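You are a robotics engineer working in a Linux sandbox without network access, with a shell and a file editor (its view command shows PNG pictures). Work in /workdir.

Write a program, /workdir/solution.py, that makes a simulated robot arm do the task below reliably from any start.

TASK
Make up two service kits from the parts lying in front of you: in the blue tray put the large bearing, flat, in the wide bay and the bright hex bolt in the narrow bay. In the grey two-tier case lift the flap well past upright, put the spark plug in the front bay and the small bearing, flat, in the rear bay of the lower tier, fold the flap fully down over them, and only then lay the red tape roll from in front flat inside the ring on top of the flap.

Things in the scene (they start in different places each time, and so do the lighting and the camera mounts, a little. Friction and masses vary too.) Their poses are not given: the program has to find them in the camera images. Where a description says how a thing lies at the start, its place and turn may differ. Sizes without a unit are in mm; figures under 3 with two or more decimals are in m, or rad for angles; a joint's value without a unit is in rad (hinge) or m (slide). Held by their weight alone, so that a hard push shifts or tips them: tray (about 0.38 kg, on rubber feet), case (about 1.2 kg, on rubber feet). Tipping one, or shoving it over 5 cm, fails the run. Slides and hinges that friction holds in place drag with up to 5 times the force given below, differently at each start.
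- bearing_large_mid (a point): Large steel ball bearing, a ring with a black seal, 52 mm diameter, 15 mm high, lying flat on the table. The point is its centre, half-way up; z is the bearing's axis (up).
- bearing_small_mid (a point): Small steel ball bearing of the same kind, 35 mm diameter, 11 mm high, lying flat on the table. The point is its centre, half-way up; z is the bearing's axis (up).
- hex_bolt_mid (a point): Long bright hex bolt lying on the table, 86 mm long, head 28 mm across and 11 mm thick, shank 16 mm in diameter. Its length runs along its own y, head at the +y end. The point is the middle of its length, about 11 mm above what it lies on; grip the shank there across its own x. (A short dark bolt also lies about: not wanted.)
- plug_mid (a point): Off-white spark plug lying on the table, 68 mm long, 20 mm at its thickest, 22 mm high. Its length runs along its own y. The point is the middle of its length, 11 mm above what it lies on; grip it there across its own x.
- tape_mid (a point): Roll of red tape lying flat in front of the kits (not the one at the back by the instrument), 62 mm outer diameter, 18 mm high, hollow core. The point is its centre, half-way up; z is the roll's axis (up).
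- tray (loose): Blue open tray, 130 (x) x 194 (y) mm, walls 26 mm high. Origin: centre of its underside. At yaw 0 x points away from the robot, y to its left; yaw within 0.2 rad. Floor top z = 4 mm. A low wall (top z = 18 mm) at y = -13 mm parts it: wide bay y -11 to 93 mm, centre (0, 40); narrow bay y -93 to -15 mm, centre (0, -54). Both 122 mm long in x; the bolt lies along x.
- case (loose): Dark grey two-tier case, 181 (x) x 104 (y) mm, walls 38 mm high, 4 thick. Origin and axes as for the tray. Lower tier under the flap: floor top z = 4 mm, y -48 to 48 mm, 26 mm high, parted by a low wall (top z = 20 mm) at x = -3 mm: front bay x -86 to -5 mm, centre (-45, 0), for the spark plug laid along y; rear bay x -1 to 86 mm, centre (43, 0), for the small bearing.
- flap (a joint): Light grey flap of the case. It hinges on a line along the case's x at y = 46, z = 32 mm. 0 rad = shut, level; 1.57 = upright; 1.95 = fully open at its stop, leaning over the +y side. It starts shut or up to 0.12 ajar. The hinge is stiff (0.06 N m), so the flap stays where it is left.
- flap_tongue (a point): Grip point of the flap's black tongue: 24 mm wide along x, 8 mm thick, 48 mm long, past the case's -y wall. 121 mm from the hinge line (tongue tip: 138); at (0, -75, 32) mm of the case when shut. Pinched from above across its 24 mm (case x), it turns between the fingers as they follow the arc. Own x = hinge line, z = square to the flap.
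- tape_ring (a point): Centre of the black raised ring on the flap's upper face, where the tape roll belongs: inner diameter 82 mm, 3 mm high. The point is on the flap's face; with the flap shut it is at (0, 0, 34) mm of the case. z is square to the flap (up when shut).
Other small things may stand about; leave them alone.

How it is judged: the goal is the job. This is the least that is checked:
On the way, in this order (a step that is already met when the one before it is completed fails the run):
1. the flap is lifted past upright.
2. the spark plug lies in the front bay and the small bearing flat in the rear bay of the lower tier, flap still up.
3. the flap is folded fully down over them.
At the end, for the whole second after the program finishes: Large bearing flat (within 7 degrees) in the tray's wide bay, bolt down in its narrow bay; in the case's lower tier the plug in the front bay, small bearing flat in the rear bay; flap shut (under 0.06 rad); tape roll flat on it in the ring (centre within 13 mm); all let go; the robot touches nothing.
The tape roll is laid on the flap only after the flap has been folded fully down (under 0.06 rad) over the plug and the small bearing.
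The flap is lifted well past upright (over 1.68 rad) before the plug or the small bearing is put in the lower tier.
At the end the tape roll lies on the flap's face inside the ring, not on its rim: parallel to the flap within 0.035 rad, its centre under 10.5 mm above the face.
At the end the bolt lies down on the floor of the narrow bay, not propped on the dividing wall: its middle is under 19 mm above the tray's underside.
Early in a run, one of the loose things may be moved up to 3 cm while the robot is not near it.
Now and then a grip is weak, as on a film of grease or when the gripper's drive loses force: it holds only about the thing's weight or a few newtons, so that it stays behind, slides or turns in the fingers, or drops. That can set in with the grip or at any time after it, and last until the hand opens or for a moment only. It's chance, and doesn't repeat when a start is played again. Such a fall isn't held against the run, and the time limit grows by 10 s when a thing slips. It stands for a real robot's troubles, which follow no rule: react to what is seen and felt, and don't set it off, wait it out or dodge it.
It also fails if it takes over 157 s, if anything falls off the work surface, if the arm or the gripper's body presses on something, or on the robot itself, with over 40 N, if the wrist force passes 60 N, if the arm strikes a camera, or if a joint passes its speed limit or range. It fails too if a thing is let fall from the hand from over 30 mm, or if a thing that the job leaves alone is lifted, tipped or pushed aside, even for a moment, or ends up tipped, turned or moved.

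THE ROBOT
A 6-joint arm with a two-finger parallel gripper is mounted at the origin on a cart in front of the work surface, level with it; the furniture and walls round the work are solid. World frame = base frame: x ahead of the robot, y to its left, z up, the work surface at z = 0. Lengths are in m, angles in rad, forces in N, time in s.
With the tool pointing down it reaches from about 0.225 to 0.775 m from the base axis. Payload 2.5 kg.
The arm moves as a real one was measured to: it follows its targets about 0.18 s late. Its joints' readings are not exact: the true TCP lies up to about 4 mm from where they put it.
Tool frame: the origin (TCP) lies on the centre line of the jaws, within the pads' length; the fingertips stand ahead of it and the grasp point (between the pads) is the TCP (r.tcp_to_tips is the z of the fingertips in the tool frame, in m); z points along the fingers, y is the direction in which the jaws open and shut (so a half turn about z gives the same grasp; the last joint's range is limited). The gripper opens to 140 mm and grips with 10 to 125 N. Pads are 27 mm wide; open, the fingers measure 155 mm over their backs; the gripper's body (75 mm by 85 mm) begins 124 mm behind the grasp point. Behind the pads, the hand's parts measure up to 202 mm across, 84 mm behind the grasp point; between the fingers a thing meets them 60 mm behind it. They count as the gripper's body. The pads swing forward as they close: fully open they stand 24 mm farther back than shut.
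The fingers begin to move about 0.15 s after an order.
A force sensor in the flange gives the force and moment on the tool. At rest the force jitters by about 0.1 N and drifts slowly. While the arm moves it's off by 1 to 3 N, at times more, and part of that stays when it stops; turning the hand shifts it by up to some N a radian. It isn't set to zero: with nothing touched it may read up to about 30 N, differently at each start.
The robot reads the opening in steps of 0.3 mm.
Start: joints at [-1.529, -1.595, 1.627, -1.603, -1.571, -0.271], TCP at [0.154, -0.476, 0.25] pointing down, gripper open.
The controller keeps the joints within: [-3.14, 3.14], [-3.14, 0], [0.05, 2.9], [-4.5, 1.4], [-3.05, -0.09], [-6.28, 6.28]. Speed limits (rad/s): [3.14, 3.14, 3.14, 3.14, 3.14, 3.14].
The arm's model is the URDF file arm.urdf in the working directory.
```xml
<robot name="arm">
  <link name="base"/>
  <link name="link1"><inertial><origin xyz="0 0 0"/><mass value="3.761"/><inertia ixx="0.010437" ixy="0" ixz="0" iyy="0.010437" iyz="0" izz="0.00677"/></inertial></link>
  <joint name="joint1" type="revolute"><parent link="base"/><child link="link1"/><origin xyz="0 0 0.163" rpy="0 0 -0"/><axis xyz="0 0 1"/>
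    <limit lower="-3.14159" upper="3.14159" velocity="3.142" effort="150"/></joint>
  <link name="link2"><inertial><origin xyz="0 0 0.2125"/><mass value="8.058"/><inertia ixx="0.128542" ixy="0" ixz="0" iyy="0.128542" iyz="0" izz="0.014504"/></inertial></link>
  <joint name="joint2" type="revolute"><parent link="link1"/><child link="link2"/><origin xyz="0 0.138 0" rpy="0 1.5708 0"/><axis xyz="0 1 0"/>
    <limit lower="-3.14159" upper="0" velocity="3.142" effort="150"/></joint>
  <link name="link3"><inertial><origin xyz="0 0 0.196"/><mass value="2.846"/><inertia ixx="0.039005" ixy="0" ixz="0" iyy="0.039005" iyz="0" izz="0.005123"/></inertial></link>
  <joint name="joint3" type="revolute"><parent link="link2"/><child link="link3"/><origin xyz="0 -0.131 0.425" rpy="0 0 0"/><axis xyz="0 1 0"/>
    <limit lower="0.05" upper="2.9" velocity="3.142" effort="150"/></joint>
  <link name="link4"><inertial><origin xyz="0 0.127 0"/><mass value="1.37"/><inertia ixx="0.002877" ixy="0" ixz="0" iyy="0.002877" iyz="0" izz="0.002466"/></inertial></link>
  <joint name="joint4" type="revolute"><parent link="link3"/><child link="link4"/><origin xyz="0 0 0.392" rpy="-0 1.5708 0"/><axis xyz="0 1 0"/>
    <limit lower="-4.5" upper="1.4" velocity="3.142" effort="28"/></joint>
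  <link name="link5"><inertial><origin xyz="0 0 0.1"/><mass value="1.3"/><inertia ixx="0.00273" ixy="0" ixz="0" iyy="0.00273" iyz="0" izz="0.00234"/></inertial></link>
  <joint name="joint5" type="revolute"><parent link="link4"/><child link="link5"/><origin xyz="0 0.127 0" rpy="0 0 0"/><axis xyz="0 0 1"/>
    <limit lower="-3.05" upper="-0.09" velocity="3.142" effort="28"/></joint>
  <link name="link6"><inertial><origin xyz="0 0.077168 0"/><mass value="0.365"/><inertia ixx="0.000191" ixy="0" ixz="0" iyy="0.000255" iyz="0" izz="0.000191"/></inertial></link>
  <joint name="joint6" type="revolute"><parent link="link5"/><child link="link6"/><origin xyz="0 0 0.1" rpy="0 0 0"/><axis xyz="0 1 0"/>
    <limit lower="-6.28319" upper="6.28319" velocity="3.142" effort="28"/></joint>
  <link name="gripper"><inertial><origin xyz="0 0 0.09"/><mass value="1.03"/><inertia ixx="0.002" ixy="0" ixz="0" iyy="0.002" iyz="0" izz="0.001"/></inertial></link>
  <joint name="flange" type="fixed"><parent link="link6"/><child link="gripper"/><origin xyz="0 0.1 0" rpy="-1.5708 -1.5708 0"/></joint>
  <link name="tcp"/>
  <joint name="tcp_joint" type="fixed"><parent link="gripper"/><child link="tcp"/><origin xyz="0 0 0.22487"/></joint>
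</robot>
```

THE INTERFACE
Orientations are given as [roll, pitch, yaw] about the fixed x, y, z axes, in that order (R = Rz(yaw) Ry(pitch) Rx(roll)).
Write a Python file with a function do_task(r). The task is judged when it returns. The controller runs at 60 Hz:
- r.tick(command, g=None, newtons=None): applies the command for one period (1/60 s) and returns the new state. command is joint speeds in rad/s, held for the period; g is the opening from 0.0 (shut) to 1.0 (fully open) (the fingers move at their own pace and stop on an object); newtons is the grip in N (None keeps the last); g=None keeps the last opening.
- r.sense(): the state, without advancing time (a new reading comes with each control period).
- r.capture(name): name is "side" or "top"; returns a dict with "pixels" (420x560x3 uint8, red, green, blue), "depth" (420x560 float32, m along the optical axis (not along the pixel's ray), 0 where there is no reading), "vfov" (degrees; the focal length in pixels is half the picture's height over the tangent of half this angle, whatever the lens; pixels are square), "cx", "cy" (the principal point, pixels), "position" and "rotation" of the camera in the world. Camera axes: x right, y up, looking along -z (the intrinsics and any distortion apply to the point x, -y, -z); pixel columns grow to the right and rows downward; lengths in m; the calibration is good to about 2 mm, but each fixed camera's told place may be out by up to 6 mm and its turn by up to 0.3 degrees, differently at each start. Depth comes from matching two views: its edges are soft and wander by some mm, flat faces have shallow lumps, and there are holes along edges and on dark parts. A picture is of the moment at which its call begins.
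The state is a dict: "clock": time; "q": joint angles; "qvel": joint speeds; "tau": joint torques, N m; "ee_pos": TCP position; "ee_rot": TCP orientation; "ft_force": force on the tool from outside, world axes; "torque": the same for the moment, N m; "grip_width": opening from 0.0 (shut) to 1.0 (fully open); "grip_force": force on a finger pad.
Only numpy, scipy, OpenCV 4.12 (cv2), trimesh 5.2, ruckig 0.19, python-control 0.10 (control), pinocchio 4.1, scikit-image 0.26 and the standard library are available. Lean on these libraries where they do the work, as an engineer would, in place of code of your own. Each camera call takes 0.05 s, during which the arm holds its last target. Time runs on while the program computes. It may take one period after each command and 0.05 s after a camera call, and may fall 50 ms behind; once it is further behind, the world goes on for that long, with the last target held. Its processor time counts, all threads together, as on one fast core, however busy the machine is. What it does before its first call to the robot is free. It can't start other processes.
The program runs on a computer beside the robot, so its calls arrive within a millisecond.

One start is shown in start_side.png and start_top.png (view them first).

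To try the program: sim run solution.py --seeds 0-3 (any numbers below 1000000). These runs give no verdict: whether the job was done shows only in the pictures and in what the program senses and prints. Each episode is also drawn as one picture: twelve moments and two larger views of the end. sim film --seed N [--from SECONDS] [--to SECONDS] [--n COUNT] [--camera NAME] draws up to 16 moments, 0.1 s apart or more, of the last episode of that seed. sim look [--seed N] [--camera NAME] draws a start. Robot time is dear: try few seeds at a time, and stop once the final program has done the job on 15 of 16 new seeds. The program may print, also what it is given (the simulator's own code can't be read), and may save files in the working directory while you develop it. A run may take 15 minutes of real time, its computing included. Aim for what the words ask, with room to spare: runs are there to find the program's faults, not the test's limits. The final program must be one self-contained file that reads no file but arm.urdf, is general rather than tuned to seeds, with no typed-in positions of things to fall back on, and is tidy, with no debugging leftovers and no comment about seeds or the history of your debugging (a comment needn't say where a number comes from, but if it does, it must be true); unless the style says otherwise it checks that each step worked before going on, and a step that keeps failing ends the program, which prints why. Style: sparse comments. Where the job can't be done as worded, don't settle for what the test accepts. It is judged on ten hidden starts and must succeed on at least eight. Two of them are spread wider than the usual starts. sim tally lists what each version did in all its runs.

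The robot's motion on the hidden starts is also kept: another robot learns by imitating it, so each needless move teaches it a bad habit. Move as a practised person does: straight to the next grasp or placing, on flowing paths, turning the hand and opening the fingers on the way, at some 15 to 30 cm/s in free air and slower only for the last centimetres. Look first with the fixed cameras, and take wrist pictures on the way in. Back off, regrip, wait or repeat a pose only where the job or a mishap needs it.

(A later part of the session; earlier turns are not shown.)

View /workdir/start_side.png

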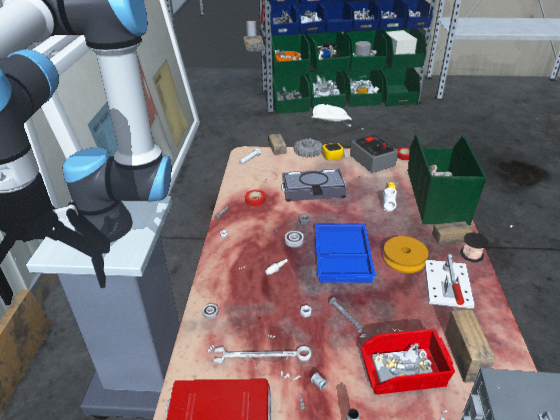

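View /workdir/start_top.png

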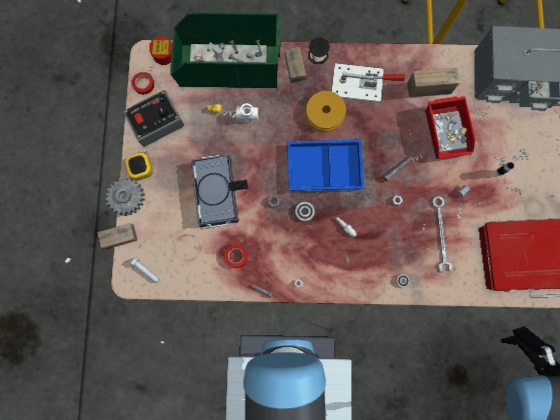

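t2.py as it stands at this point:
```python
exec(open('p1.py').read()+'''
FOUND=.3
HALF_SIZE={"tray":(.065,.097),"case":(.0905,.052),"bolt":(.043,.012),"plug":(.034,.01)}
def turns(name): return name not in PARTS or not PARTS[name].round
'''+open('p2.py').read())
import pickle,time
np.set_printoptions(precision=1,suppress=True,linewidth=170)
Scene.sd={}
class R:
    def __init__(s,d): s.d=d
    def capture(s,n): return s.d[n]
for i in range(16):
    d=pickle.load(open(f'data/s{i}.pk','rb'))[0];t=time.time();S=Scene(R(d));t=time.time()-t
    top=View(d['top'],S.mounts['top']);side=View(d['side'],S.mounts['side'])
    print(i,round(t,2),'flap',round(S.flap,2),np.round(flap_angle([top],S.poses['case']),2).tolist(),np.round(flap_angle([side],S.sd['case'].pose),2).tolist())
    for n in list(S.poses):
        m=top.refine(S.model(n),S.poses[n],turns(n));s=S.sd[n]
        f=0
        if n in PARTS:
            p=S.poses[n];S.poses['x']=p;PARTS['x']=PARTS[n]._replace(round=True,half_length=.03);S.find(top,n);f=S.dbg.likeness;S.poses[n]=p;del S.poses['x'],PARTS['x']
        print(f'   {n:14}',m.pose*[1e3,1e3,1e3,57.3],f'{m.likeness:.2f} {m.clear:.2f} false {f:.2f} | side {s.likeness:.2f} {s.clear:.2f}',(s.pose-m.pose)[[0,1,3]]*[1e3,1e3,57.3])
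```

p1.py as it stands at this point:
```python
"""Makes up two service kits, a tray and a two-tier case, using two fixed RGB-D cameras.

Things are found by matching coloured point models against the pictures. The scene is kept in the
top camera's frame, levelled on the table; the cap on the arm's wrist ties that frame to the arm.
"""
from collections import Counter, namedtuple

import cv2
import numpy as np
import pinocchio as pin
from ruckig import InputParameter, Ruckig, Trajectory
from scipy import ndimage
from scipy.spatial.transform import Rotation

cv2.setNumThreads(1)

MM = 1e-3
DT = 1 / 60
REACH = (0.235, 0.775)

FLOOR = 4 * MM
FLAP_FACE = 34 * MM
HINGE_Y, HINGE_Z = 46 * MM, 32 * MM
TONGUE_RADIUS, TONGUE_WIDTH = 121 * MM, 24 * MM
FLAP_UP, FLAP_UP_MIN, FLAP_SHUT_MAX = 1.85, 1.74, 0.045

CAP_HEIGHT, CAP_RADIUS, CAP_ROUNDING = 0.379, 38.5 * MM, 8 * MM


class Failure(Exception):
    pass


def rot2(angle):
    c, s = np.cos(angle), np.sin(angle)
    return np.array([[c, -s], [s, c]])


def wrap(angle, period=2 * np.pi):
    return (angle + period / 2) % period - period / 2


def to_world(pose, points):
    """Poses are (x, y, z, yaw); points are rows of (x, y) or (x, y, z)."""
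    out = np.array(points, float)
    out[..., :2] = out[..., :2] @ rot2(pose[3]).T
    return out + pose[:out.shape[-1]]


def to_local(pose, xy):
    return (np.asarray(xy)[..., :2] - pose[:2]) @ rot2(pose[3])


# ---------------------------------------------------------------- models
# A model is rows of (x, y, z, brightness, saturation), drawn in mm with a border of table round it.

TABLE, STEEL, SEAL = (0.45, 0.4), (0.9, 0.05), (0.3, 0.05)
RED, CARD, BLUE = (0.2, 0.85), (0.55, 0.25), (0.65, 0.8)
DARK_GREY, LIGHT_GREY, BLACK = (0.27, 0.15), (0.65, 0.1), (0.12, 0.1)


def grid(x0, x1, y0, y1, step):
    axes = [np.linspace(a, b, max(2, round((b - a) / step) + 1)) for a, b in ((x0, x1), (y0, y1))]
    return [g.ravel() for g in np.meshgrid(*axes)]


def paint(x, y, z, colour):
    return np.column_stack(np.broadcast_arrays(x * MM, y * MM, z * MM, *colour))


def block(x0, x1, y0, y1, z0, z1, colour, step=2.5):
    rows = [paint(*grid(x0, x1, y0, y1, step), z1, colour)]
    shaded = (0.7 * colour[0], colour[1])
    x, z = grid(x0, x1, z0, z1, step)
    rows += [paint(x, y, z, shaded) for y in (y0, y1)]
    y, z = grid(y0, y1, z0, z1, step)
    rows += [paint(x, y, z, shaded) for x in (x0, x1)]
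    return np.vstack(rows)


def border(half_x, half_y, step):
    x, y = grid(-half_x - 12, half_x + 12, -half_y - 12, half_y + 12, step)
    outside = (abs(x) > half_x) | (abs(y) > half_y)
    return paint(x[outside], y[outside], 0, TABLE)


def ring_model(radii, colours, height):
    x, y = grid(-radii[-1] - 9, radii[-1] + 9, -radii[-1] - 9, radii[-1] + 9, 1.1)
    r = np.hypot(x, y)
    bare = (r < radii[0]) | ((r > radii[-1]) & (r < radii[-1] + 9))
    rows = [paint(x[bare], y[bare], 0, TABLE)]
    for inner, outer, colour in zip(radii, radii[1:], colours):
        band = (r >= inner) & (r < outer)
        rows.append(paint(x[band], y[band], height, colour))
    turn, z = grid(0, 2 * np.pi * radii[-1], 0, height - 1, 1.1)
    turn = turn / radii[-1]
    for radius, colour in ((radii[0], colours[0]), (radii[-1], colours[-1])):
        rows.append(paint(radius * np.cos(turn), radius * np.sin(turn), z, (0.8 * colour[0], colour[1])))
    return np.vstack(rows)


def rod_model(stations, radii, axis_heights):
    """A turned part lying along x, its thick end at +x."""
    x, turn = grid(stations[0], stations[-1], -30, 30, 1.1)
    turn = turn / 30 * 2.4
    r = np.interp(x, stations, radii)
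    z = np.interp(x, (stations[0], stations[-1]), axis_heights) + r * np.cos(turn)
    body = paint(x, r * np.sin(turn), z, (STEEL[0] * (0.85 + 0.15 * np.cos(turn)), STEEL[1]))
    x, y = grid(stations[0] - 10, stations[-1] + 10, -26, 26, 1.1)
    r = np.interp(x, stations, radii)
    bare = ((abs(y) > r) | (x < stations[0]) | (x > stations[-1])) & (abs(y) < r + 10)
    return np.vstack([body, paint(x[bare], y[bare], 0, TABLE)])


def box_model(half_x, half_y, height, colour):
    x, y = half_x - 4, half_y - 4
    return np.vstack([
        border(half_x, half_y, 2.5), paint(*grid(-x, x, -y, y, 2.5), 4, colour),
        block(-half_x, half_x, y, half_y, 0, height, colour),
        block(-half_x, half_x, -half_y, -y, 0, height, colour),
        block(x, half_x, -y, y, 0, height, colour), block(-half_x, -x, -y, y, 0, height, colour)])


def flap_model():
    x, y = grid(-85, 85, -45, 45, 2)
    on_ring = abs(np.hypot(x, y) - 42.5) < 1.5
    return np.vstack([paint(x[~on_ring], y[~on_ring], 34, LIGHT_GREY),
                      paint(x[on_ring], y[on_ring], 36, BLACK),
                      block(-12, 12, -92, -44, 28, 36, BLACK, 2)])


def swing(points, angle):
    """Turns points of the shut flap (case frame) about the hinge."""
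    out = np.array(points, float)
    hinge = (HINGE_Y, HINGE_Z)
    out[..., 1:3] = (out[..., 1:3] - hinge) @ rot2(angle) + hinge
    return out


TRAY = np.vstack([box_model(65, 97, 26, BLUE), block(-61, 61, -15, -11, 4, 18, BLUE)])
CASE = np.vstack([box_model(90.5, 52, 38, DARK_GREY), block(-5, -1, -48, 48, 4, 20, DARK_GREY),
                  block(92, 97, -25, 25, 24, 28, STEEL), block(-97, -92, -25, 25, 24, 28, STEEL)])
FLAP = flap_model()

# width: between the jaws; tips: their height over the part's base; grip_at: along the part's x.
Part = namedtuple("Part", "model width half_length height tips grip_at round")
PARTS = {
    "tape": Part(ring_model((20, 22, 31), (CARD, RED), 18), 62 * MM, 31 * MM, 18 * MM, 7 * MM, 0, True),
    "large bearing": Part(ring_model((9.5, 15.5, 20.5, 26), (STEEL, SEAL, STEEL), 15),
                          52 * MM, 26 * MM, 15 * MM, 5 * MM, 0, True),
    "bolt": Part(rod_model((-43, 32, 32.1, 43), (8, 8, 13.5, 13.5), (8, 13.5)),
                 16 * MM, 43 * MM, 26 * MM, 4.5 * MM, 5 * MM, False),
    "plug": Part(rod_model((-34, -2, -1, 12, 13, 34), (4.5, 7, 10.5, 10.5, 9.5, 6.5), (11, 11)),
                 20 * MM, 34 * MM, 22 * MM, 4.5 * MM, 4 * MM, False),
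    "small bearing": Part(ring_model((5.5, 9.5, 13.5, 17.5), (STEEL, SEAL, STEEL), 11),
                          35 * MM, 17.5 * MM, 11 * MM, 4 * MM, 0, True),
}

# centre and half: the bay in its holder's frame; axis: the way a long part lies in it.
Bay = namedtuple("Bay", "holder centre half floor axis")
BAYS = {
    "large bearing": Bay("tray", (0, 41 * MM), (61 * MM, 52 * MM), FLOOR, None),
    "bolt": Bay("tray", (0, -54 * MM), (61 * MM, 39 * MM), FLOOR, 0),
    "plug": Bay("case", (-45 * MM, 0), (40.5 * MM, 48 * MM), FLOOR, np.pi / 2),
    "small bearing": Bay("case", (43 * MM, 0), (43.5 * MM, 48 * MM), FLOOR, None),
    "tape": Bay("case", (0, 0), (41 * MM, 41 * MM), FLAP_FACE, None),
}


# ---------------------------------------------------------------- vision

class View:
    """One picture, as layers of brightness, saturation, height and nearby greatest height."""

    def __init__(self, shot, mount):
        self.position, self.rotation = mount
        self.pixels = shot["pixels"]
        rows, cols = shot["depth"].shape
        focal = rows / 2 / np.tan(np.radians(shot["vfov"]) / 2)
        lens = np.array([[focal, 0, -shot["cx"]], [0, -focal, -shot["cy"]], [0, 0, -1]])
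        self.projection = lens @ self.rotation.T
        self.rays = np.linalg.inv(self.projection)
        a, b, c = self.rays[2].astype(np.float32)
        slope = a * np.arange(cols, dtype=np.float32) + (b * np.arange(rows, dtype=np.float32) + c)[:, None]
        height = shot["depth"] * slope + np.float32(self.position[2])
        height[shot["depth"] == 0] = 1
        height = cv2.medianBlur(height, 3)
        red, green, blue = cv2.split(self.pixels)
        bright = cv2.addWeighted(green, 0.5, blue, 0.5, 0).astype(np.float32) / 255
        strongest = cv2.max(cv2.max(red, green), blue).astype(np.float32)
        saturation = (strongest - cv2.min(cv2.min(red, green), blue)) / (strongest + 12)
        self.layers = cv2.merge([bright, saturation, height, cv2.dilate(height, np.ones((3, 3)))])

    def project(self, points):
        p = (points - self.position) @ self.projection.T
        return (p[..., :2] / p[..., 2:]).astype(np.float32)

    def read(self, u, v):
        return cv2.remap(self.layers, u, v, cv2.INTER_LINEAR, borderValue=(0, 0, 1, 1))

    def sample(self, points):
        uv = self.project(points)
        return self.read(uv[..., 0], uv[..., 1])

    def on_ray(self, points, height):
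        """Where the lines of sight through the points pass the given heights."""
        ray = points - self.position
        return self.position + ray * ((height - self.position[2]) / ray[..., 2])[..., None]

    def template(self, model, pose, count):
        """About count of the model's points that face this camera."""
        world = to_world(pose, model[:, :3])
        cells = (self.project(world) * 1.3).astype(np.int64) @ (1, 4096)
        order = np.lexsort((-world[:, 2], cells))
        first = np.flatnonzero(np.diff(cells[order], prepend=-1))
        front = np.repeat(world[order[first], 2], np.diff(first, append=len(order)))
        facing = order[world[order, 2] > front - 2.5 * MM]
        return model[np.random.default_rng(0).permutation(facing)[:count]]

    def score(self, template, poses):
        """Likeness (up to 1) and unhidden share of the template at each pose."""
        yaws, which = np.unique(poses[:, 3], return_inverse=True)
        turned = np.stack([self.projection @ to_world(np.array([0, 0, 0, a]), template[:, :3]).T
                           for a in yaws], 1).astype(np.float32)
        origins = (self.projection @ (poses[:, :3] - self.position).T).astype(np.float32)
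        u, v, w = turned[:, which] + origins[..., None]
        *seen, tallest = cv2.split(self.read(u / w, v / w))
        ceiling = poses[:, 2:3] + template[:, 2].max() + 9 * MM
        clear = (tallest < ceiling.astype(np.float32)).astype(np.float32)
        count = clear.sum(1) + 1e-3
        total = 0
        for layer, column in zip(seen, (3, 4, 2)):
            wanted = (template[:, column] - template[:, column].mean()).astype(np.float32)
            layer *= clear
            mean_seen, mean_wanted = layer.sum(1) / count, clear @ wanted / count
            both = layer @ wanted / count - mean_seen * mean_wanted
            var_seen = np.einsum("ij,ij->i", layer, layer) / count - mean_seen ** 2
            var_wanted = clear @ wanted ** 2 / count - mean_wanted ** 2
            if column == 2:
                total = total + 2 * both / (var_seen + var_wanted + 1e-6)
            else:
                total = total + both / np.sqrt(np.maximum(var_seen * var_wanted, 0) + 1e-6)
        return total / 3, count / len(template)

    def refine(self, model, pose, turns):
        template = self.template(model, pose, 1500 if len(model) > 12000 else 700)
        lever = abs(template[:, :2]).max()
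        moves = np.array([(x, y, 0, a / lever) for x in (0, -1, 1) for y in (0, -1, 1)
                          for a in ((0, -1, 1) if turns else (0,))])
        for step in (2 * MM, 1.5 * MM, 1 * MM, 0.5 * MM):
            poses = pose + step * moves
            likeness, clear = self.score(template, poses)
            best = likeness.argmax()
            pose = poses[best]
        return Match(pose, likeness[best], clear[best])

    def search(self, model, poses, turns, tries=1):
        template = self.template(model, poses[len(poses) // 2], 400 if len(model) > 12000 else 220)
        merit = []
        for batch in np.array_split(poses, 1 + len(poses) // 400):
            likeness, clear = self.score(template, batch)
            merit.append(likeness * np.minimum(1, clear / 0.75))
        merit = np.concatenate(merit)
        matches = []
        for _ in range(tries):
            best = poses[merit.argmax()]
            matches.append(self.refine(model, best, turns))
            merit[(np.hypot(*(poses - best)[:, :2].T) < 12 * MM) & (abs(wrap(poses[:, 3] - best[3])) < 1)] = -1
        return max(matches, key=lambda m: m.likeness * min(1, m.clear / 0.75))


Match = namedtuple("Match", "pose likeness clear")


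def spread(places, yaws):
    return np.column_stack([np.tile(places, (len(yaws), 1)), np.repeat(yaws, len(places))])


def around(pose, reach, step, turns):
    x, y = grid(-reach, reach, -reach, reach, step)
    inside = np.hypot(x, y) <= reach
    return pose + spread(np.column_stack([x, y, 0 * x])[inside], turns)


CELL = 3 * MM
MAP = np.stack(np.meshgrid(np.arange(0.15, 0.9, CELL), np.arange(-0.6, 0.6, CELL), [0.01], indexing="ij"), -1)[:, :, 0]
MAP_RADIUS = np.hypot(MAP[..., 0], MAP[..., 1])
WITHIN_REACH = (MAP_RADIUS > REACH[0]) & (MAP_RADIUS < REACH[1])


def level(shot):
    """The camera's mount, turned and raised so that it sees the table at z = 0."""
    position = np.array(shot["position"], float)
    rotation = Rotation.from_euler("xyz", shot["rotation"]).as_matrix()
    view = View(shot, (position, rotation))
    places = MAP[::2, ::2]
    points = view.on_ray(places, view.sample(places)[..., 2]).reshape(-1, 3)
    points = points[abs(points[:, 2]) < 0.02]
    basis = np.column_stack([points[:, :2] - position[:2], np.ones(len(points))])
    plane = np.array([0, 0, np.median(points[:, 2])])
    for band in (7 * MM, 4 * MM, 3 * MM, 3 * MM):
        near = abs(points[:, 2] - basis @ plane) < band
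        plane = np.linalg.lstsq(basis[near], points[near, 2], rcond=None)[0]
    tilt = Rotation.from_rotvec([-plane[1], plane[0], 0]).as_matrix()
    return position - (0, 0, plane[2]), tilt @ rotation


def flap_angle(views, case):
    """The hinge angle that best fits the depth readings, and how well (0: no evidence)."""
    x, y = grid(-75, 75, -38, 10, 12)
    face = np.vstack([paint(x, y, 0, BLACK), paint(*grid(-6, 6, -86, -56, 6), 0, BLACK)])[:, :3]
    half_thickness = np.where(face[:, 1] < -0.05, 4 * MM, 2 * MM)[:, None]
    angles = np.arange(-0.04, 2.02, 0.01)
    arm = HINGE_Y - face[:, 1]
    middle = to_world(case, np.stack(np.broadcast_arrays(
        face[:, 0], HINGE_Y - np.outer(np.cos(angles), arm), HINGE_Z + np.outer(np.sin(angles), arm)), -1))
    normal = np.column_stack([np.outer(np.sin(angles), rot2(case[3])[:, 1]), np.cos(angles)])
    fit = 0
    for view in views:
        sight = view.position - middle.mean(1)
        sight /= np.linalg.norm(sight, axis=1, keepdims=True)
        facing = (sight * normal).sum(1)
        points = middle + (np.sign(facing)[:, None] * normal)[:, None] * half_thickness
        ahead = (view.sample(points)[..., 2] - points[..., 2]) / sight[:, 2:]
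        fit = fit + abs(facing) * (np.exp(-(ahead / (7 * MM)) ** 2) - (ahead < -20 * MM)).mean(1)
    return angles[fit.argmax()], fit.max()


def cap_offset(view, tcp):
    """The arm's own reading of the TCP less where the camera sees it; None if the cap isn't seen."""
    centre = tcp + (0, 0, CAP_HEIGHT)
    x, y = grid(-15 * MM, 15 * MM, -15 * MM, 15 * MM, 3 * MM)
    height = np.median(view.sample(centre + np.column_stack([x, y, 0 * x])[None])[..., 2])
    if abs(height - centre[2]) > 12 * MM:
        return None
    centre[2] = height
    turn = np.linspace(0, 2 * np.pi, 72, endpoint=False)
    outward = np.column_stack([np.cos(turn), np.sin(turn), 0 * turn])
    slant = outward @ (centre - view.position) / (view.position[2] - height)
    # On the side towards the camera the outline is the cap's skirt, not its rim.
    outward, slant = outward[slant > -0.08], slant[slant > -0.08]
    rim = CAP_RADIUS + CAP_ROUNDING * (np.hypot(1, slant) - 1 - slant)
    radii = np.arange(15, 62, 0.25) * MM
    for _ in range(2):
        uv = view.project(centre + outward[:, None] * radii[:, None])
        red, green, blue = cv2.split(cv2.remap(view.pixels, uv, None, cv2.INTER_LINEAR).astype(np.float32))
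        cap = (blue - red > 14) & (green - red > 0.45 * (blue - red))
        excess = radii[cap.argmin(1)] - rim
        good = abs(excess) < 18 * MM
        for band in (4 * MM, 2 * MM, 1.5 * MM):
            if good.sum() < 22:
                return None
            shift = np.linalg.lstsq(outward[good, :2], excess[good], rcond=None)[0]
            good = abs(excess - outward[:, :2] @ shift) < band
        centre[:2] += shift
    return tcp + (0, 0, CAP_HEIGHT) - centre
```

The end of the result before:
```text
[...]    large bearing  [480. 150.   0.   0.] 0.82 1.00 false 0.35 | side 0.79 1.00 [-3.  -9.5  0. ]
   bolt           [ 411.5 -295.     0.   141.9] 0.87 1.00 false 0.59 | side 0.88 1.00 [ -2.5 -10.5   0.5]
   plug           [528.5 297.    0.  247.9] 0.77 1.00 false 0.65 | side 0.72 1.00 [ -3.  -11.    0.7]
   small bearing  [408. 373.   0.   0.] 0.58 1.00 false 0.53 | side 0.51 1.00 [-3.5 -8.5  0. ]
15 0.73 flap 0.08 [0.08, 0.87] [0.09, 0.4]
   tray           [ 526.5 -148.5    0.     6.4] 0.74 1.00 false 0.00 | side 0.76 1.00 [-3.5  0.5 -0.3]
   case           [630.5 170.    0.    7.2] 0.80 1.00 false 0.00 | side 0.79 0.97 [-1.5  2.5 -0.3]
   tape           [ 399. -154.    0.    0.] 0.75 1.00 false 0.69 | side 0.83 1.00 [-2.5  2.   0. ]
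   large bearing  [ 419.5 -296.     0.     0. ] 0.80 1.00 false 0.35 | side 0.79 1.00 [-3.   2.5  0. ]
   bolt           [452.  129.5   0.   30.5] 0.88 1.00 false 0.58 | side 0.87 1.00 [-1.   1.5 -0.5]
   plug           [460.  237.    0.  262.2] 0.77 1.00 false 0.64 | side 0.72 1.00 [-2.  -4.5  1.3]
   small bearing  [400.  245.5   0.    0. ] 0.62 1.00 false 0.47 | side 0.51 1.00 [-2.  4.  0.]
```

```bash
cd /workdir; cat > t3.py <<'E'
exec(open('t2.py').read().split('for i in range(16)')[0])
def st(v,n,p):
    T=v.template(PARTS[n].model,p,700);s=v.sample(to_world(p,T[:,:3])[None])[0];o=T[:,2]>.002
    L=v.sample(MAP);ref=np.median(L[...,0][WITHIN_REACH&(abs(L[...,2])<.004)])
    return f'{p[:2]*1e3} b {s[o,0].mean()/ref:.2f}/{T[o,3].mean():.2f} bg {s[~o,0].mean()/ref:.2f} s {s[o,1].mean():.2f}/{T[o,4].mean():.2f} h {s[o,2].mean()/T[o,2].mean():.2f} '+str((np.array([np.corrcoef(s[:,a],T[:,b])[0,1] for a,b in((0,3),(1,4),(2,2))])*100).astype(int))
out=[]
for i in (0,1,2,4,6,11,14,15):
    d=pickle.load(open(f'data/s{i}.pk','rb'))[0];S=Scene(R(d))
    top=View(d['top'],S.mounts['top']);side=View(d['side'],S.mounts['side'])
    for n in list(PARTS):
        p=S.poses[n];S.poses['x']=p;PARTS['x']=PARTS[n]._replace(round=True,half_length=.03);S.find(top,n);f=S.dbg;S.poses[n]=p;del S.poses['x'],PARTS['x']
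        out.append(f'{n:14}{i:3} '+st(top,n,p)+' | '+st(top,n,f.pose)+' | '+st(side,n,S.sd[n].pose)[14:])
print('\n'.join(sorted(out)))
E
OMP_NUM_THREADS=1 python3 t3.py
```

```text
bolt            0 [473. 360.] b 1.63/0.85 bg 1.49 s 0.07/0.05 h 0.72 [41 90 82] | [ 651.5 -282. ] b 0.94/0.86 bg 0.82 s 0.15/0.05 h 0.45 [44 68 84] | b 1.69/0.83 bg 1.45 s 0.07/0.05 h 1.62 [ 46  63 -12]
bolt            1 [ 432.  -258.5] b 1.56/0.86 bg 0.79 s 0.07/0.05 h 0.75 [87 92 88] | [ 659. -284.] b 0.94/0.86 bg 0.80 s 0.11/0.05 h 0.44 [49 72 84] | ] b 1.55/0.84 bg 0.87 s 0.09/0.05 h 0.71 [80 90 90]
bolt            2 [449.  133.5] b 1.43/0.86 bg 0.65 s 0.08/0.05 h 0.68 [82 94 86] | [ 659.5 -286. ] b 0.86/0.86 bg 0.72 s 0.13/0.05 h 0.41 [48 69 78] | 1.29/0.83 bg 0.62 s 0.09/0.05 h 0.75 [83 91 93]
bolt            4 [433.5 164.5] b 1.45/0.86 bg 0.73 s 0.07/0.05 h 0.72 [84 95 90] | [ 652.5 -285. ] b 0.86/0.86 bg 0.77 s 0.13/0.05 h 0.36 [39 67 75] | b 1.47/0.84 bg 0.69 s 0.08/0.05 h 0.61 [85 92 85]
bolt            6 [430. 285.] b 1.53/0.86 bg 1.38 s 0.07/0.05 h 0.79 [44 88 90] | [ 654. -281.] b 0.88/0.86 bg 0.76 s 0.11/0.05 h 0.31 [45 70 76] | 1.61/0.85 bg 1.43 s 0.09/0.05 h 0.79 [53 87 88]
bolt           11 [390. 337.] b 1.59/0.86 bg 1.24 s 0.07/0.05 h 0.88 [59 90 87] | [ 654.5 -284.5] b 0.91/0.86 bg 0.66 s 0.10/0.05 h 0.50 [63 72 81] | b 1.63/0.85 bg 1.34 s 0.06/0.05 h 0.70 [66 89 69]
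bolt           14 [ 411.5 -295. ] b 1.57/0.86 bg 0.90 s 0.05/0.05 h 0.77 [75 91 89] | [ 654.5 -278. ] b 0.96/0.86 bg 0.82 s 0.12/0.05 h 0.43 [45 66 75] | ] b 1.74/0.84 bg 0.97 s 0.07/0.05 h 0.80 [81 89 90]
bolt           15 [451.5 129.5] b 1.35/0.86 bg 0.78 s 0.07/0.05 h 0.82 [78 94 93] | [ 662.  -283.5] b 0.88/0.86 bg 0.76 s 0.12/0.05 h 0.44 [42 62 76] | 1.45/0.84 bg 0.76 s 0.09/0.05 h 0.70 [79 92 93]
large bearing   0 [ 455.  -263.5] b 1.27/0.72 bg 0.75 s 0.08/0.05 h 0.76 [78 91 86] | [558.  439.5] b 1.16/0.71 bg 1.07 s 0.05/0.05 h 1.84 [ 2 41 45] | ] b 1.40/0.73 bg 0.90 s 0.05/0.05 h 0.78 [78 90 94]
large bearing   1 [408. 262.] b 1.46/0.73 bg 1.41 s 0.05/0.05 h 0.77 [58 90 87] | [569.5 435. ] b 1.13/0.73 bg 0.99 s 0.02/0.05 h 1.80 [12 38 41] | b 1.35/0.72 bg 1.48 s 0.05/0.05 h 0.82 [10 89 91]
large bearing   2 [460.  -60.5] b 1.14/0.73 bg 0.64 s 0.08/0.05 h 0.73 [82 93 85] | [551.5 444.5] b 1.04/0.71 bg 0.86 s 0.03/0.05 h 1.74 [24 38 44] | 1.14/0.72 bg 0.53 s 0.05/0.05 h 0.80 [66 93 88]
large bearing   4 [ 457.  -133.5] b 1.23/0.73 bg 0.64 s 0.07/0.05 h 0.75 [86 94 86] | [556.5 441.5] b 1.14/0.72 bg 0.93 s 0.02/0.05 h 1.66 [17 35 39] | ] b 1.15/0.72 bg 0.65 s 0.07/0.05 h 0.82 [60 89 91]
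large bearing   6 [393. 385.] b 1.30/0.72 bg 1.43 s 0.05/0.05 h 0.77 [36 90 87] | [ 564.5 -393.5] b 1.06/0.71 bg 0.85 s 0.19/0.05 h 0.14 [32 46 47] | 1.26/0.72 bg 1.42 s 0.07/0.05 h 0.71 [ 3 79 72]
large bearing  11 [433.5 -62.5] b 1.17/0.71 bg 0.60 s 0.06/0.05 h 0.73 [79 94 88] | [573.5 438. ] b 1.03/0.71 bg 0.92 s 0.01/0.05 h 1.73 [14 44 39] | b 1.22/0.72 bg 0.62 s 0.06/0.05 h 0.67 [70 91 86]
large bearing  14 [480. 150.] b 1.30/0.72 bg 1.03 s 0.07/0.05 h 0.78 [74 91 83] | [558.5  57. ] b 0.92/0.71 bg 0.91 s 0.18/0.05 h 0.42 [23 38 45] | b 1.38/0.73 bg 1.07 s 0.04/0.05 h 0.81 [51 89 87]
large bearing  15 [ 419.5 -296. ] b 1.16/0.71 bg 0.87 s 0.07/0.05 h 0.76 [71 90 83] | [563.5 133. ] b 1.07/0.71 bg 0.98 s 0.10/0.05 h 2.53 [ 6 48 45] | ] b 1.18/0.72 bg 0.89 s 0.04/0.05 h 0.82 [63 90 94]
plug            0 [ 491.5 -141.5] b 1.55/0.86 bg 0.65 s 0.12/0.05 h 0.61 [90 93 86] | [ 647.5 -277. ] b 0.99/0.86 bg 0.81 s 0.10/0.05 h 0.54 [59 80 81] | b 1.63/0.83 bg 0.64 s 0.11/0.05 h 0.72 [90 92 91]
plug            1 [ 509.5 -121. ] b 1.53/0.86 bg 0.64 s 0.09/0.05 h 0.55 [90 93 90] | [ 652. -275.] b 0.96/0.86 bg 0.80 s 0.07/0.05 h 0.55 [49 78 80] | ] b 1.63/0.85 bg 0.66 s 0.08/0.05 h 0.69 [90 93 90]
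plug            2 [479.5 325.5] b 1.52/0.86 bg 1.31 s 0.10/0.05 h 0.61 [45 81 86] | [ 652.5 -277.5] b 0.92/0.86 bg 0.72 s 0.08/0.05 h 0.52 [58 80 82] | b 1.45/0.84 bg 1.25 s 0.06/0.05 h 0.55 [56 86 83]
plug            4 [ 524.  -180.5] b 1.43/0.86 bg 0.71 s 0.09/0.05 h 0.60 [84 77 81] | [ 647.  -280.5] b 0.90/0.86 bg 0.78 s 0.08/0.05 h 0.48 [45 76 74] | ] b 1.49/0.84 bg 0.71 s 0.09/0.05 h 0.65 [84 84 91]
plug            6 [495.5  44. ] b 1.43/0.86 bg 0.79 s 0.08/0.05 h 0.68 [85 91 88] | [ 649. -277.] b 0.94/0.86 bg 0.77 s 0.07/0.05 h 0.42 [58 80 75] | b 1.52/0.85 bg 0.74 s 0.06/0.05 h 0.57 [87 93 91]
plug           11 [529. 184.] b 1.57/0.86 bg 1.06 s 0.09/0.05 h 0.64 [70 88 89] | [ 649. -279.] b 0.95/0.85 bg 0.68 s 0.08/0.05 h 0.58 [65 70 78] | b 1.50/0.83 bg 1.05 s 0.09/0.05 h 0.50 [77 89 87]
plug           14 [528.  296.5] b 1.71/0.86 bg 1.50 s 0.09/0.05 h 0.68 [58 90 84] | [ 650. -273.] b 1.03/0.86 bg 0.81 s 0.09/0.05 h 0.52 [64 71 74] | b 1.76/0.85 bg 1.56 s 0.09/0.05 h 0.61 [50 88 81]
plug           15 [460. 236.] b 1.49/0.86 bg 1.25 s 0.10/0.05 h 0.73 [59 84 89] | [ 655.  -278.5] b 0.89/0.86 bg 0.76 s 0.08/0.05 h 0.48 [49 78 65] | b 1.57/0.85 bg 1.22 s 0.07/0.05 h 0.54 [62 84 78]
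small bearing   0 [486.5  44. ] b 1.18/0.70 bg 0.91 s 0.11/0.05 h 0.73 [73 91 80] | [ 595.5 -465. ] b 1.10/0.72 bg 0.83 s 0.20/0.05 h 1.00 [25 57 49] | b 1.29/0.72 bg 0.87 s 0.07/0.05 h 0.83 [58 89 91]
small bearing   1 [496.5  81. ] b 1.21/0.70 bg 0.97 s 0.08/0.05 h 0.74 [75 92 77] | [ 601.5 -466. ] b 1.13/0.70 bg 0.81 s 0.16/0.05 h 1.10 [29 65 52] | 1.24/0.72 bg 0.90 s 0.07/0.05 h 0.82 [54 92 87]
small bearing   2 [401.  233.5] b 1.24/0.71 bg 1.29 s 0.07/0.05 h 0.56 [34 90 82] | [ 600.5 -464. ] b 1.04/0.71 bg 0.80 s 0.18/0.05 h 0.92 [25 60 56] | 1.13/0.72 bg 1.16 s 0.05/0.05 h 0.91 [ 0 88 90]
small bearing   4 [513.5 192.5] b 1.21/0.72 bg 1.20 s 0.07/0.05 h 0.85 [44 88 83] | [561.5  52.5] b 0.88/0.71 bg 0.82 s 0.13/0.05 h 0.72 [ 6 59 75] | b 1.16/0.72 bg 1.13 s 0.06/0.05 h 0.75 [12 87 92]
small bearing   6 [485.5 -75. ] b 1.10/0.70 bg 0.65 s 0.09/0.05 h 0.77 [78 93 83] | [561.5  49.5] b 0.88/0.71 bg 0.81 s 0.11/0.05 h 0.95 [10 56 81] | b 1.12/0.71 bg 0.59 s 0.09/0.05 h 0.49 [61 94 87]
small bearing  11 [454.5  24.5] b 1.15/0.69 bg 0.87 s 0.07/0.05 h 0.63 [70 92 72] | [ 600.  -464.5] b 1.11/0.70 bg 0.79 s 0.17/0.05 h 1.22 [19 64 62] | 1.15/0.70 bg 0.80 s 0.07/0.05 h 0.81 [62 91 91]
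small bearing  14 [408.5 372.5] b 1.27/0.71 bg 1.52 s 0.06/0.05 h 0.77 [ 5 89 84] | [561.5  61. ] b 0.96/0.71 bg 0.90 s 0.13/0.05 h 0.93 [13 61 73] | b 1.32/0.71 bg 1.54 s 0.05/0.05 h 0.73 [-9 86 84]
small bearing  15 [400.  245.5] b 1.24/0.70 bg 1.39 s 0.10/0.05 h 0.82 [24 92 70] | [568.  52.] b 0.86/0.71 bg 0.79 s 0.14/0.05 h 0.79 [ 9 55 75] | b 1.18/0.71 bg 1.40 s 0.05/0.05 h 0.55 [-15  88  82]
tape            0 [475.5 120. ] b 0.53/0.27 bg 0.95 s 0.63/0.69 h 0.82 [68 79 82] | [644.5 420.5] b 0.66/0.28 bg 0.82 s 0.43/0.65 h 1.94 [ 9 41 44] | b 0.54/0.28 bg 0.95 s 0.66/0.63 h 0.90 [79 83 91]
tape            1 [378.  350.5] b 0.61/0.27 bg 1.38 s 0.59/0.68 h 0.74 [73 77 80] | [652.  415.5] b 0.61/0.28 bg 0.76 s 0.40/0.65 h 1.83 [ 6 45 40] | b 0.56/0.28 bg 1.38 s 0.59/0.64 h 0.78 [66 72 85]
tape            2 [ 427. -290.] b 0.48/0.29 bg 0.72 s 0.61/0.63 h 0.81 [73 75 88] | [649. 416.] b 0.55/0.27 bg 0.59 s 0.42/0.66 h 1.76 [ 3 47 32] | ] b 0.42/0.28 bg 0.59 s 0.63/0.64 h 0.92 [77 86 92]
tape            4 [373.5 314. ] b 0.56/0.27 bg 1.41 s 0.59/0.67 h 0.78 [70 73 86] | [645.  418.5] b 0.56/0.27 bg 0.75 s 0.39/0.66 h 1.94 [17 43 42] | b 0.57/0.27 bg 1.34 s 0.57/0.66 h 0.88 [64 69 89]
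tape            6 [ 391.  -182.5] b 0.54/0.28 bg 0.75 s 0.58/0.67 h 0.76 [65 76 85] | [642. 419.] b 0.60/0.29 bg 0.80 s 0.37/0.63 h 1.81 [11 46 40] | ] b 0.42/0.28 bg 0.74 s 0.64/0.64 h 0.86 [81 86 88]
tape           11 [ 476.  -277.5] b 0.46/0.26 bg 0.63 s 0.61/0.69 h 0.74 [76 83 87] | [642. 419.] b 0.58/0.28 bg 0.67 s 0.42/0.64 h 1.77 [ 8 45 44] | ] b 0.56/0.28 bg 0.61 s 0.58/0.63 h 0.94 [72 84 93]
tape           14 [422. -85.] b 0.51/0.27 bg 0.72 s 0.63/0.67 h 0.75 [73 85 81] | [643.5 428.5] b 0.66/0.28 bg 0.85 s 0.40/0.64 h 1.99 [-3 57 38] | b 0.45/0.27 bg 0.71 s 0.68/0.66 h 0.74 [82 87 86]
tape           15 [ 398.5 -154. ] b 0.55/0.26 bg 0.76 s 0.58/0.70 h 0.85 [61 79 90] | [648.5 420. ] b 0.64/0.28 bg 0.84 s 0.39/0.64 h 1.88 [13 40 42] | ] b 0.40/0.29 bg 0.70 s 0.65/0.62 h 0.82 [77 82 90]
```

```bash
cd /workdir; python3 - <<'E'
s=open('p1.py').read()
a=s.index("        *seen, tallest");b=s.index("    def refine")
s=s[:a]+'''        bright, saturation, height, tallest = cv2.split(self.read(u / w, v / w))
        _, _, z, *colour = template.T.astype(np.float32)
        clear = (tallest < (poses[:, 2:3] + z.max() + 8 * MM).astype(np.float32)).astype(np.float32)
        count = clear.sum(1) + 1e-3
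        ground = (template[:, 3] == GROUND[0]).astype(np.float32)
        ground_count = clear @ ground + 1e-3
        relief = np.float32(0.45 / z.max())
        both = variance = 0
        for seen, wanted in ((bright, colour[0]), (saturation, colour[1]), (height * relief, z * relief)):
            seen *= clear
            # The ground round the thing is expected to be as it is seen, on average.
            own, level = wanted * (1 - ground), seen @ ground / ground_count
            if seen is not bright and seen is not saturation:
                own, level = wanted, 0
            mean_seen, mean_wanted = seen.sum(1) / count, (clear @ own + level * ground_count) / count
            both = both + (seen @ own + level ** 2 * ground_count) / count - mean_seen * mean_wanted
            squares = np.einsum("ij,ij->i", seen, seen) + clear @ own ** 2 + level ** 2 * ground_count
            variance = variance + squares / count - mean_seen ** 2 - mean_wanted ** 2
        return 2 * both / (variance + 1e-4), count / len(template)

'''+s[b:]
s=s.replace('''        for seen, wanted in ((bright, colour[0]), (saturation, colour[1]), (height * relief, z * relief)):
            seen *= clear
            # The ground round the thing is expected to be as it is seen, on average.
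            own, level = wanted * (1 - ground), seen @ ground / ground_count
            if seen is not bright and seen is not saturation:
                own, level = wanted, 0
''','''        height = (height - poses[:, 2:3].astype(np.float32)) * relief
        for seen, own in zip((bright, saturation, height), (*colour, z * relief)):
            seen *= clear
            # The ground round the thing is expected to be as it is seen, on average.
            level = seen @ ground / ground_count
''').replace("(template[:, 3] == GROUND[0])","(template[:, 3] == 0)")
s=s.replace("TABLE, STEEL, SEAL = (0.45, 0.4),","GROUND, STEEL, SEAL = (0, 0),").replace("TABLE","GROUND").replace("border of table","border of ground")
s=s.replace("bright = cv2.addWeighted(green, 0.5, blue, 0.5, 0).astype(np.float32) / 255","bright = cv2.addWeighted(green, 0.5, blue, 0.5, 0).astype(np.float32)\n        bright *= 0.57 / np.median(bright[abs(height) < 10 * MM][::20])")
s=s.replace("RED, CARD, BLUE = (0.2, 0.85), (0.55, 0.25), (0.65, 0.8)","RED, CARD, BLUE = (0.25, 0.75), (0.6, 0.3), (0.85, 0.75)").replace("(0.65, 0.1), (0.12","(0.72, 0.1), (0.14").replace("(0.9, 0.05), (0.3, 0.05)","(0.9, 0.07), (0.35, 0.07)")
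open('p1.py','w').write(s)
s=open('t2.py').read().replace("f=S.dbg.likeness","f=S.dbg.likeness*min(1,S.dbg.clear/.75)")
open('t2.py','w').write(s)
E
OMP_NUM_THREADS=1 python3 t2.py | sort -k1,1 -s | cut -c1-120
```

```text
   bolt           [472.5 359.5   0.   20.4] 0.80 1.00 false 0.50 | side 0.43 0.51 [ -2.  -13.5  -5.4]
   bolt           [ 432.5 -258.5    0.   148.9] 0.90 1.00 false 0.56 | side 0.81 1.00 [-3.  -1.   0.5]
   bolt           [448.  133.    0.  227.7] 0.87 1.00 false 0.66 | side 0.87 1.00 [-3.5  1.   2.2]
   bolt           [358.  268.    0.  280.2] 0.80 1.00 false 0.51 | side 0.77 1.00 [0.5 2.5 0.5]
   bolt           [433.5 164.5   0.  231. ] 0.88 1.00 false 0.52 | side 0.85 1.00 [ 0.5 -9.5  1.6]
   bolt           [ 394.5 -155.5    0.   345.6] 0.82 1.00 false 0.50 | side 0.81 1.00 [-2.5 -6.5 -1.1]
   bolt           [429.5 287.    0.  101.8] 0.81 1.00 false 0.54 | side 0.77 1.00 [ 5.   0.  -0.5]
   bolt           [356.  314.    0.  308.1] 0.76 1.00 false 0.51 | side 0.71 1.00 [ 3.5 -1.  -3.2]
   bolt           [414.5 227.    0.  270.6] 0.76 1.00 false 0.47 | side 0.73 1.00 [ 1.5 -9.   1.6]
   bolt           [456.  30.   0. 323.] 0.84 1.00 false 0.60 | side 0.83 1.00 [ -7.5 -10.    0.5]
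   bolt           [ 391.  -300.     0.   122.2] 0.85 1.00 false 0.50 | side 0.80 1.00 [-0.5  8.   0. ]
   bolt           [390.5 336.5   0.  272.2] 0.73 1.00 false 0.56 | side 0.64 1.00 [  1.5 -15.5  -0.5]
   bolt           [497.  179.5   0.  287.7] 0.79 1.00 false 0.60 | side 0.80 1.00 [-2.   2.  -1.1]
   bolt           [345.  309.5   0.  274.9] 0.81 1.00 false 0.55 | side 0.81 1.00 [-0.5 -8.   1.6]
   bolt           [ 411.  -295.5    0.   141.9] 0.84 1.00 false 0.44 | side 0.78 1.00 [ -2.  -10.    0.5]
   bolt           [452.  129.5   0.   30.5] 0.87 1.00 false 0.54 | side 0.81 1.00 [-1.   2.5  0. ]
   case           [540.  274.5   0.   10.9] 0.72 1.00 false 0.00 | side 0.76 0.97 [ 7.5 -5.   0. ]
   case           [585.5 204.    0.    3.2] 0.78 1.00 false 0.00 | side 0.80 0.98 [-4.5  0.5 -0.3]
   case           [ 635.5 -121.5    0.    -9.1] 0.85 0.98 false 0.00 | side 0.82 0.99 [-1.5  1.5 -0.8]
   case           [ 573.5 -163.     0.     4.8] 0.84 1.00 false 0.00 | side 0.80 1.00 [-1.   1.5  0.3]
   case           [596.5 -55.    0.    0.6] 0.82 1.00 false 0.00 | side 0.81 0.97 [ 2.  -5.5  0.6]
   case           [660.  163.5   0.  -11.4] 0.79 1.00 false 0.00 | side 0.82 0.99 [-5.  -8.5  0.8]
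   case           [626.  -47.5   0.   -1.4] 0.80 1.00 false 0.00 | side 0.82 0.99 [5.  2.5 0. ]
   case           [ 567.5 -139.     0.     0.8] 0.84 0.99 false 0.00 | side 0.81 1.00 [1.5 1.  0.3]
   case           [640.5 236.    0.    2.3] 0.79 0.99 false 0.00 | side 0.77 0.98 [ 3.  -2.5 -0.3]
   case           [595.5 298.    0.   -9.1] 0.78 1.00 false 0.00 | side 0.81 0.99 [-10.   -7.5  -0.6]
   case           [ 552.  -113.     0.     4.3] 0.80 1.00 false 0.00 | side 0.75 1.00 [-2.   8.5  0.3]
   case           [ 574.5 -145.     0.    -0.3] 0.80 1.00 false 0.00 | side 0.77 0.99 [ 4.  -5.  -0.3]
   case           [535.  -51.    0.    3.4] 0.84 1.00 false 0.00 | side 0.83 0.99 [0.  3.5 0.3]
   case           [579.  282.    0.   -8.9] 0.77 1.00 false 0.00 | side 0.79 1.00 [ 1.5 -6.  -0.3]
   case           [ 604.5 -107.5    0.   -10.6] 0.82 1.00 false 0.00 | side 0.82 0.97 [-2.5 -9.   0.6]
   case           [631.  170.5   0.    7.2] 0.74 1.00 false 0.00 | side 0.79 0.97 [-2.   0.5 -0.6]
   large bearing  [ 455. -264.    0.    0.] 0.84 1.00 false 0.28 | side 0.87 1.00 [ 6.5 -2.5  0. ]
   large bearing  [408.  261.5   0.    0. ] 0.80 1.00 false 0.26 | side 0.71 1.00 [-5.5  0.   0. ]
   large bearing  [460.  -60.5   0.    0. ] 0.86 1.00 false 0.36 | side 0.82 1.00 [-3.   1.5  0. ]
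   large bearing  [506. -49.   0.   0.] 0.88 1.00 false 0.32 | side 0.78 0.88 [-1.5  2.5  0. ]
   large bearing  [ 457.  -133.5    0.     0. ] 0.89 1.00 false 0.29 | side 0.81 1.00 [ 3.  -6.5  0. ]
   large bearing  [340.5 388.5   0.    0. ] 0.81 1.00 false 0.29 | side 0.66 1.00 [-6.5 -9.5  0. ]
   large bearing  [393. 385.   0.   0.] 0.81 1.00 false 0.31 | side 0.61 1.00 [5. 5. 0.]
   large bearing  [ 387.  -276.5    0.     0. ] 0.80 1.00 false 0.37 | side 0.74 1.00 [1.  3.5 0. ]
   large bearing  [348. 289.   0.   0.] 0.82 1.00 false 0.27 | side 0.72 1.00 [ 3. -4.  0.]
   large bearing  [ 471. -215.    0.    0.] 0.88 1.00 false 0.42 | side 0.81 1.00 [-7. -7.  0.]
   large bearing  [426.  40.   0.   0.] 0.84 1.00 false 0.30 | side 0.78 1.00 [-2.5  8.5  0. ]
   large bearing  [433.5 -62.5   0.    0. ] 0.87 1.00 false 0.37 | side 0.82 1.00 [ 3.5 -6.   0. ]
   large bearing  [ 357.  -287.5    0.     0. ] 0.78 1.00 false 0.36 | side 0.74 1.00 [0.5 3.  0. ]
   large bearing  [413.  312.5   0.    0. ] 0.81 1.00 false 0.40 | side 0.69 1.00 [ 0. -5.  0.]
   large bearing  [480. 150.   0.   0.] 0.81 1.00 false 0.39 | side 0.77 1.00 [-3.  -9.5  0. ]
   large bearing  [ 419.5 -296.     0.     0. ] 0.77 1.00 false 0.44 | side 0.78 1.00 [-3.   2.5  0. ]
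   plug           [ 491.5 -141.5    0.     9.8] 0.89 1.00 false 0.59 | side 0.88 1.00 [ 8.  -4.5  0.7]
   plug           [ 509.5 -121.5    0.    86.8] 0.89 1.00 false 0.57 | side 0.89 1.00 [-3.  -1.   0.7]
   plug           [479.  326.    0.   53.5] 0.74 1.00 false 0.55 | side 0.76 1.00 [-4.5 -1.5  2. ]
   plug           [451.5 153.    0.   57.4] 0.88 1.00 false 0.53 | side 0.87 1.00 [1.  2.5 2.6]
   plug           [ 524.5 -180.5    0.    24.8] 0.85 1.00 false 0.56 | side 0.82 1.00 [ 3.5 -7.5  1.3]
   plug           [488.  184.5   0.   78.9] 0.78 1.00 false 0.55 | side 0.73 1.00 [-6.5 -6.   3.3]
   plug           [495.5  44.5   0.  101.1] 0.87 1.00 false 0.51 | side 0.87 1.00 [4.  4.  0.7]
   plug           [447.5 232.    0.  221.8] 0.82 1.00 false 0.54 | side 0.79 1.00 [-0.5  2.5  1.3]
   plug           [438.  112.5   0.  179.4] 0.84 1.00 false 0.55 | side 0.83 1.00 [ 3.5 -4.5 -2.6]
   plug           [409.  158.5   0.  155.2] 0.85 1.00 false 0.61 | side 0.88 1.00 [-10.5 -10.5  -3.3]
   plug           [419.5 242.    0.  182.6] 0.84 1.00 false 0.54 | side 0.80 1.00 [-3.5  6.  -0.7]
   plug           [529.5 184.5   0.  345.7] 0.77 1.00 false 0.60 | side 0.78 1.00 [  5.  -12.    0.7]
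   plug           [ 486.5 -164.5    0.   204.8] 0.88 1.00 false 0.52 | side 0.86 1.00 [-1.  3. -2.]
   plug           [542.5 171.    0.  225. ] 0.84 0.93 false 0.62 | side 0.77 1.00 [-1.  -7.   3.3]
   plug           [528.  296.    0.  247.2] 0.80 1.00 false 0.56 | side 0.68 1.00 [ -2.  -11.5   1.3]
   plug           [460.  237.    0.  262.2] 0.82 1.00 false 0.53 | side 0.70 1.00 [-2.  -4.   0.7]
   small bearing  [486.5  44.    0.    0. ] 0.77 1.00 false 0.47 | side 0.79 1.00 [ 7.  -2.5  0. ]
   small bearing  [496.5  81.    0.    0. ] 0.78 1.00 false 0.46 | side 0.78 1.00 [-4.5  0.5  0. ]
   small bearing  [401.  233.5   0.    0. ] 0.70 1.00 false 0.53 | side 0.66 1.00 [-5.  -2.5  0. ]
   small bearing  [ 374. -254.    0.    0.] 0.78 1.00 false 0.45 | side 0.73 1.00 [-2.  3.  0.]
   small bearing  [513.  192.5   0.    0. ] 0.73 1.00 false 0.50 | side 0.69 1.00 [ 0.5 -8.   0. ]
   small bearing  [467.  -79.5   0.    0. ] 0.83 1.00 false 0.44 | side 0.79 1.00 [-5. -5.  0.]
   small bearing  [485.5 -75.    0.    0. ] 0.83 1.00 false 0.50 | side 0.79 1.00 [3.  3.5 0. ]
   small bearing  [448.5  47.5   0.    0. ] 0.78 1.00 false 0.49 | side 0.63 1.00 [0.5 2.5 0. ]
   small bearing  [ 336. -262.    0.    0.] 0.77 1.00 false 0.52 | side 0.68 1.00 [ 2.5 -3.   0. ]
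   small bearing  [499.5 -56.    0.    0. ] 0.83 1.00 false 0.50 | side 0.81 1.00 [-9. -7.  0.]
   small bearing  [412. 163.   0.   0.] 0.81 1.00 false 0.52 | side 0.79 1.00 [-3.   8.5  0. ]
   small bearing  [454.5  25.    0.    0. ] 0.76 1.00 false 0.48 | side 0.78 1.00 [ 3.5 -7.   0. ]
   small bearing  [437. 189.   0.   0.] 0.81 1.00 false 0.49 | side 0.72 1.00 [-4.   3.5  0. ]
   small bearing  [420.5  -4.5   0.    0. ] 0.80 1.00 false 0.50 | side 0.75 1.00 [ 0.5 -3.   0. ]
   small bearing  [408.5 372.5   0.    0. ] 0.75 1.00 false 0.51 | side 0.72 1.00 [ -3.  -10.5   0. ]
   small bearing  [399.5 245.5   0.    0. ] 0.72 1.00 false 0.47 | side 0.69 1.00 [-1.   1.5  0. ]
   tape           [476. 120.   0.   0.] 0.77 1.00 false 0.30 | side 0.82 1.00 [ 6.5 -3.   0. ]
   tape           [378.  350.5   0.    0. ] 0.85 1.00 false 0.24 | side 0.81 1.00 [-5.5 -1.5  0. ]
   tape           [ 426.5 -290.     0.     0. ] 0.80 1.00 false 0.27 | side 0.86 1.00 [-2.   1.5  0. ]
   tape           [488.  36.   0.   0.] 0.76 1.00 false 0.27 | side 0.84 1.00 [0. 2. 0.]
   tape           [373. 314.   0.   0.] 0.86 1.00 false 0.25 | side 0.82 1.00 [ 0.5 -9.5  0. ]
   tape           [399.5 184.5   0.    0. ] 0.74 1.00 false 0.25 | side 0.71 1.00 [-6.  -8.5  0. ]
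   tape           [ 391.  -182.5    0.     0. ] 0.75 1.00 false 0.28 | side 0.84 1.00 [1.5 3.  0. ]
   tape           [509.5 -20.5   0.    0. ] 0.78 1.00 false 0.28 | side 0.81 0.86 [1.  2.5 0. ]
   tape           [441.  34.   0.   0.] 0.74 1.00 false 0.31 | side 0.81 1.00 [ 2.5 -2.5  0. ]
   tape           [416.  355.5   0.    0. ] 0.85 1.00 false 0.34 | side 0.78 1.00 [-11.5 -10.    0. ]
   tape           [ 375.  -196.5    0.     0. ] 0.77 1.00 false 0.26 | side 0.85 1.00 [-1.5  8.5  0. ]
   tape           [ 476.  -277.5    0.     0. ] 0.83 1.00 false 0.26 | side 0.86 1.00 [ 4.5 -4.5  0. ]
   tape           [389.5 301.    0.    0. ] 0.85 1.00 false 0.26 | side 0.80 1.00 [-4.5  4.   0. ]
   tape           [ 357. -233.    0.    0.] 0.78 1.00 false 0.23 | side 0.83 1.00 [ 0.5 -3.5  0. ]
   tape           [422. -85.   0.   0.] 0.77 1.00 false 0.22 | side 0.80 1.00 [-3.5 -9.5  0. ]
   tape           [ 398.5 -154.     0.     0. ] 0.78 1.00 false 0.25 | side 0.80 1.00 [-2.  2.  0.]
   tray           [ 657.5 -114.     0.     4.8] 0.78 1.00 false 0.00 | side 0.80 1.00 [ 6.5 -2.5  0.3]
   tray           [643.5 -95.    0.   -2.6] 0.80 1.00 false 0.00 | side 0.77 1.00 [-4.  0.  0.]
   tray           [708.  131.5   0.   10.1] 0.74 1.00 false 0.00 | side 0.79 1.00 [-4.5  2.   0. ]
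   tray           [709.5 135.    0.    2.1] 0.79 1.00 false 0.00 | side 0.78 1.00 [-0.5  1.  -0.3]
   tray           [630. 212.   0.   0.] 0.76 1.00 false 0.00 | side 0.73 1.00 [  0.  -10.    0.8]
   tray           [601.  -96.    0.    8.2] 0.80 1.00 false 0.00 | side 0.76 1.00 [-6.5 -5.  -0.3]
   tray           [674.  202.5   0.    1.6] 0.79 1.00 false 0.00 | side 0.77 1.00 [ 4.5  1.  -0.5]
   tray           [636.  225.5   0.    0.3] 0.78 1.00 false 0.00 | side 0.74 1.00 [ 1.5 -0.5  0.3]
   tray           [ 505.5 -133.     0.    -2.4] 0.79 1.00 false 0.00 | side 0.76 1.00 [ 2.  -2.5 -0.3]
   tray           [641.  -94.5   0.    9.5] 0.78 1.00 false 0.00 | side 0.79 1.00 [-9.  -6.5 -0.3]
   tray           [640.5 182.5   0.   -4.5] 0.77 1.00 false 0.00 | side 0.77 1.00 [-5.   7.  -0.3]
   tray           [681.  147.    0.   -6.1] 0.72 1.00 false 0.00 | side 0.77 1.00 [ 1.  -7.5  0.5]
   tray           [663.5 226.    0.    8.2] 0.80 1.00 false 0.00 | side 0.77 1.00 [-3.5  4.5  0.5]
   tray           [612.  -92.5   0.   11.4] 0.79 1.00 false 0.00 | side 0.83 1.00 [ 0.5 -3.5 -0.3]
   tray           [629.5 208.5   0.  -10.8] 0.79 1.00 false 0.00 | side 0.76 1.00 [ -5.5 -10.    0.5]
   tray           [ 526.5 -149.     0.     6.6] 0.78 1.00 false 0.00 | side 0.72 1.00 [-4.   2.  -0.8]
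0 0.71 flap 0.01 [0.01, 0.91] [0.02, 0.48]
1 0.68 flap 0.03 [0.03, 0.9] [0.04, 0.42]
10 0.66 flap 0.03 [0.03, 0.94] [0.05, 0.6]
11 0.62 flap 0.03 [0.03, 0.94] [0.03, 0.64]
12 0.8 flap 0.11 [0.11, 0.92] [0.1, 0.54]
13 0.77 flap 0.07 [0.07, 0.89] [0.07, 0.4]
14 0.79 flap 0.08 [0.08, 0.92] [0.09, 0.56]
15 0.72 flap 0.08 [0.08, 0.86] [0.09, 0.4]
2 0.73 flap 0.1 [0.1, 0.91] [0.1, 0.56]
3 0.6 flap 0.02 [0.02, 0.93] [0.01, 0.64]
4 0.74 flap 0.1 [0.11, 0.92] [0.12, 0.52]
5 0.68 flap 0.0 [-0.01, 0.91] [0.01, 0.51]
6 0.65 flap 0.04 [0.04, 0.92] [0.03, 0.59]
7 0.65 flap 0.03 [0.03, 0.91] [0.03, 0.61]
8 0.62 flap 0.02 [0.02, 0.88] [0.03, 0.49]
9 0.72 flap 0.08 [0.08, 0.88] [0.07, 0.37]
```

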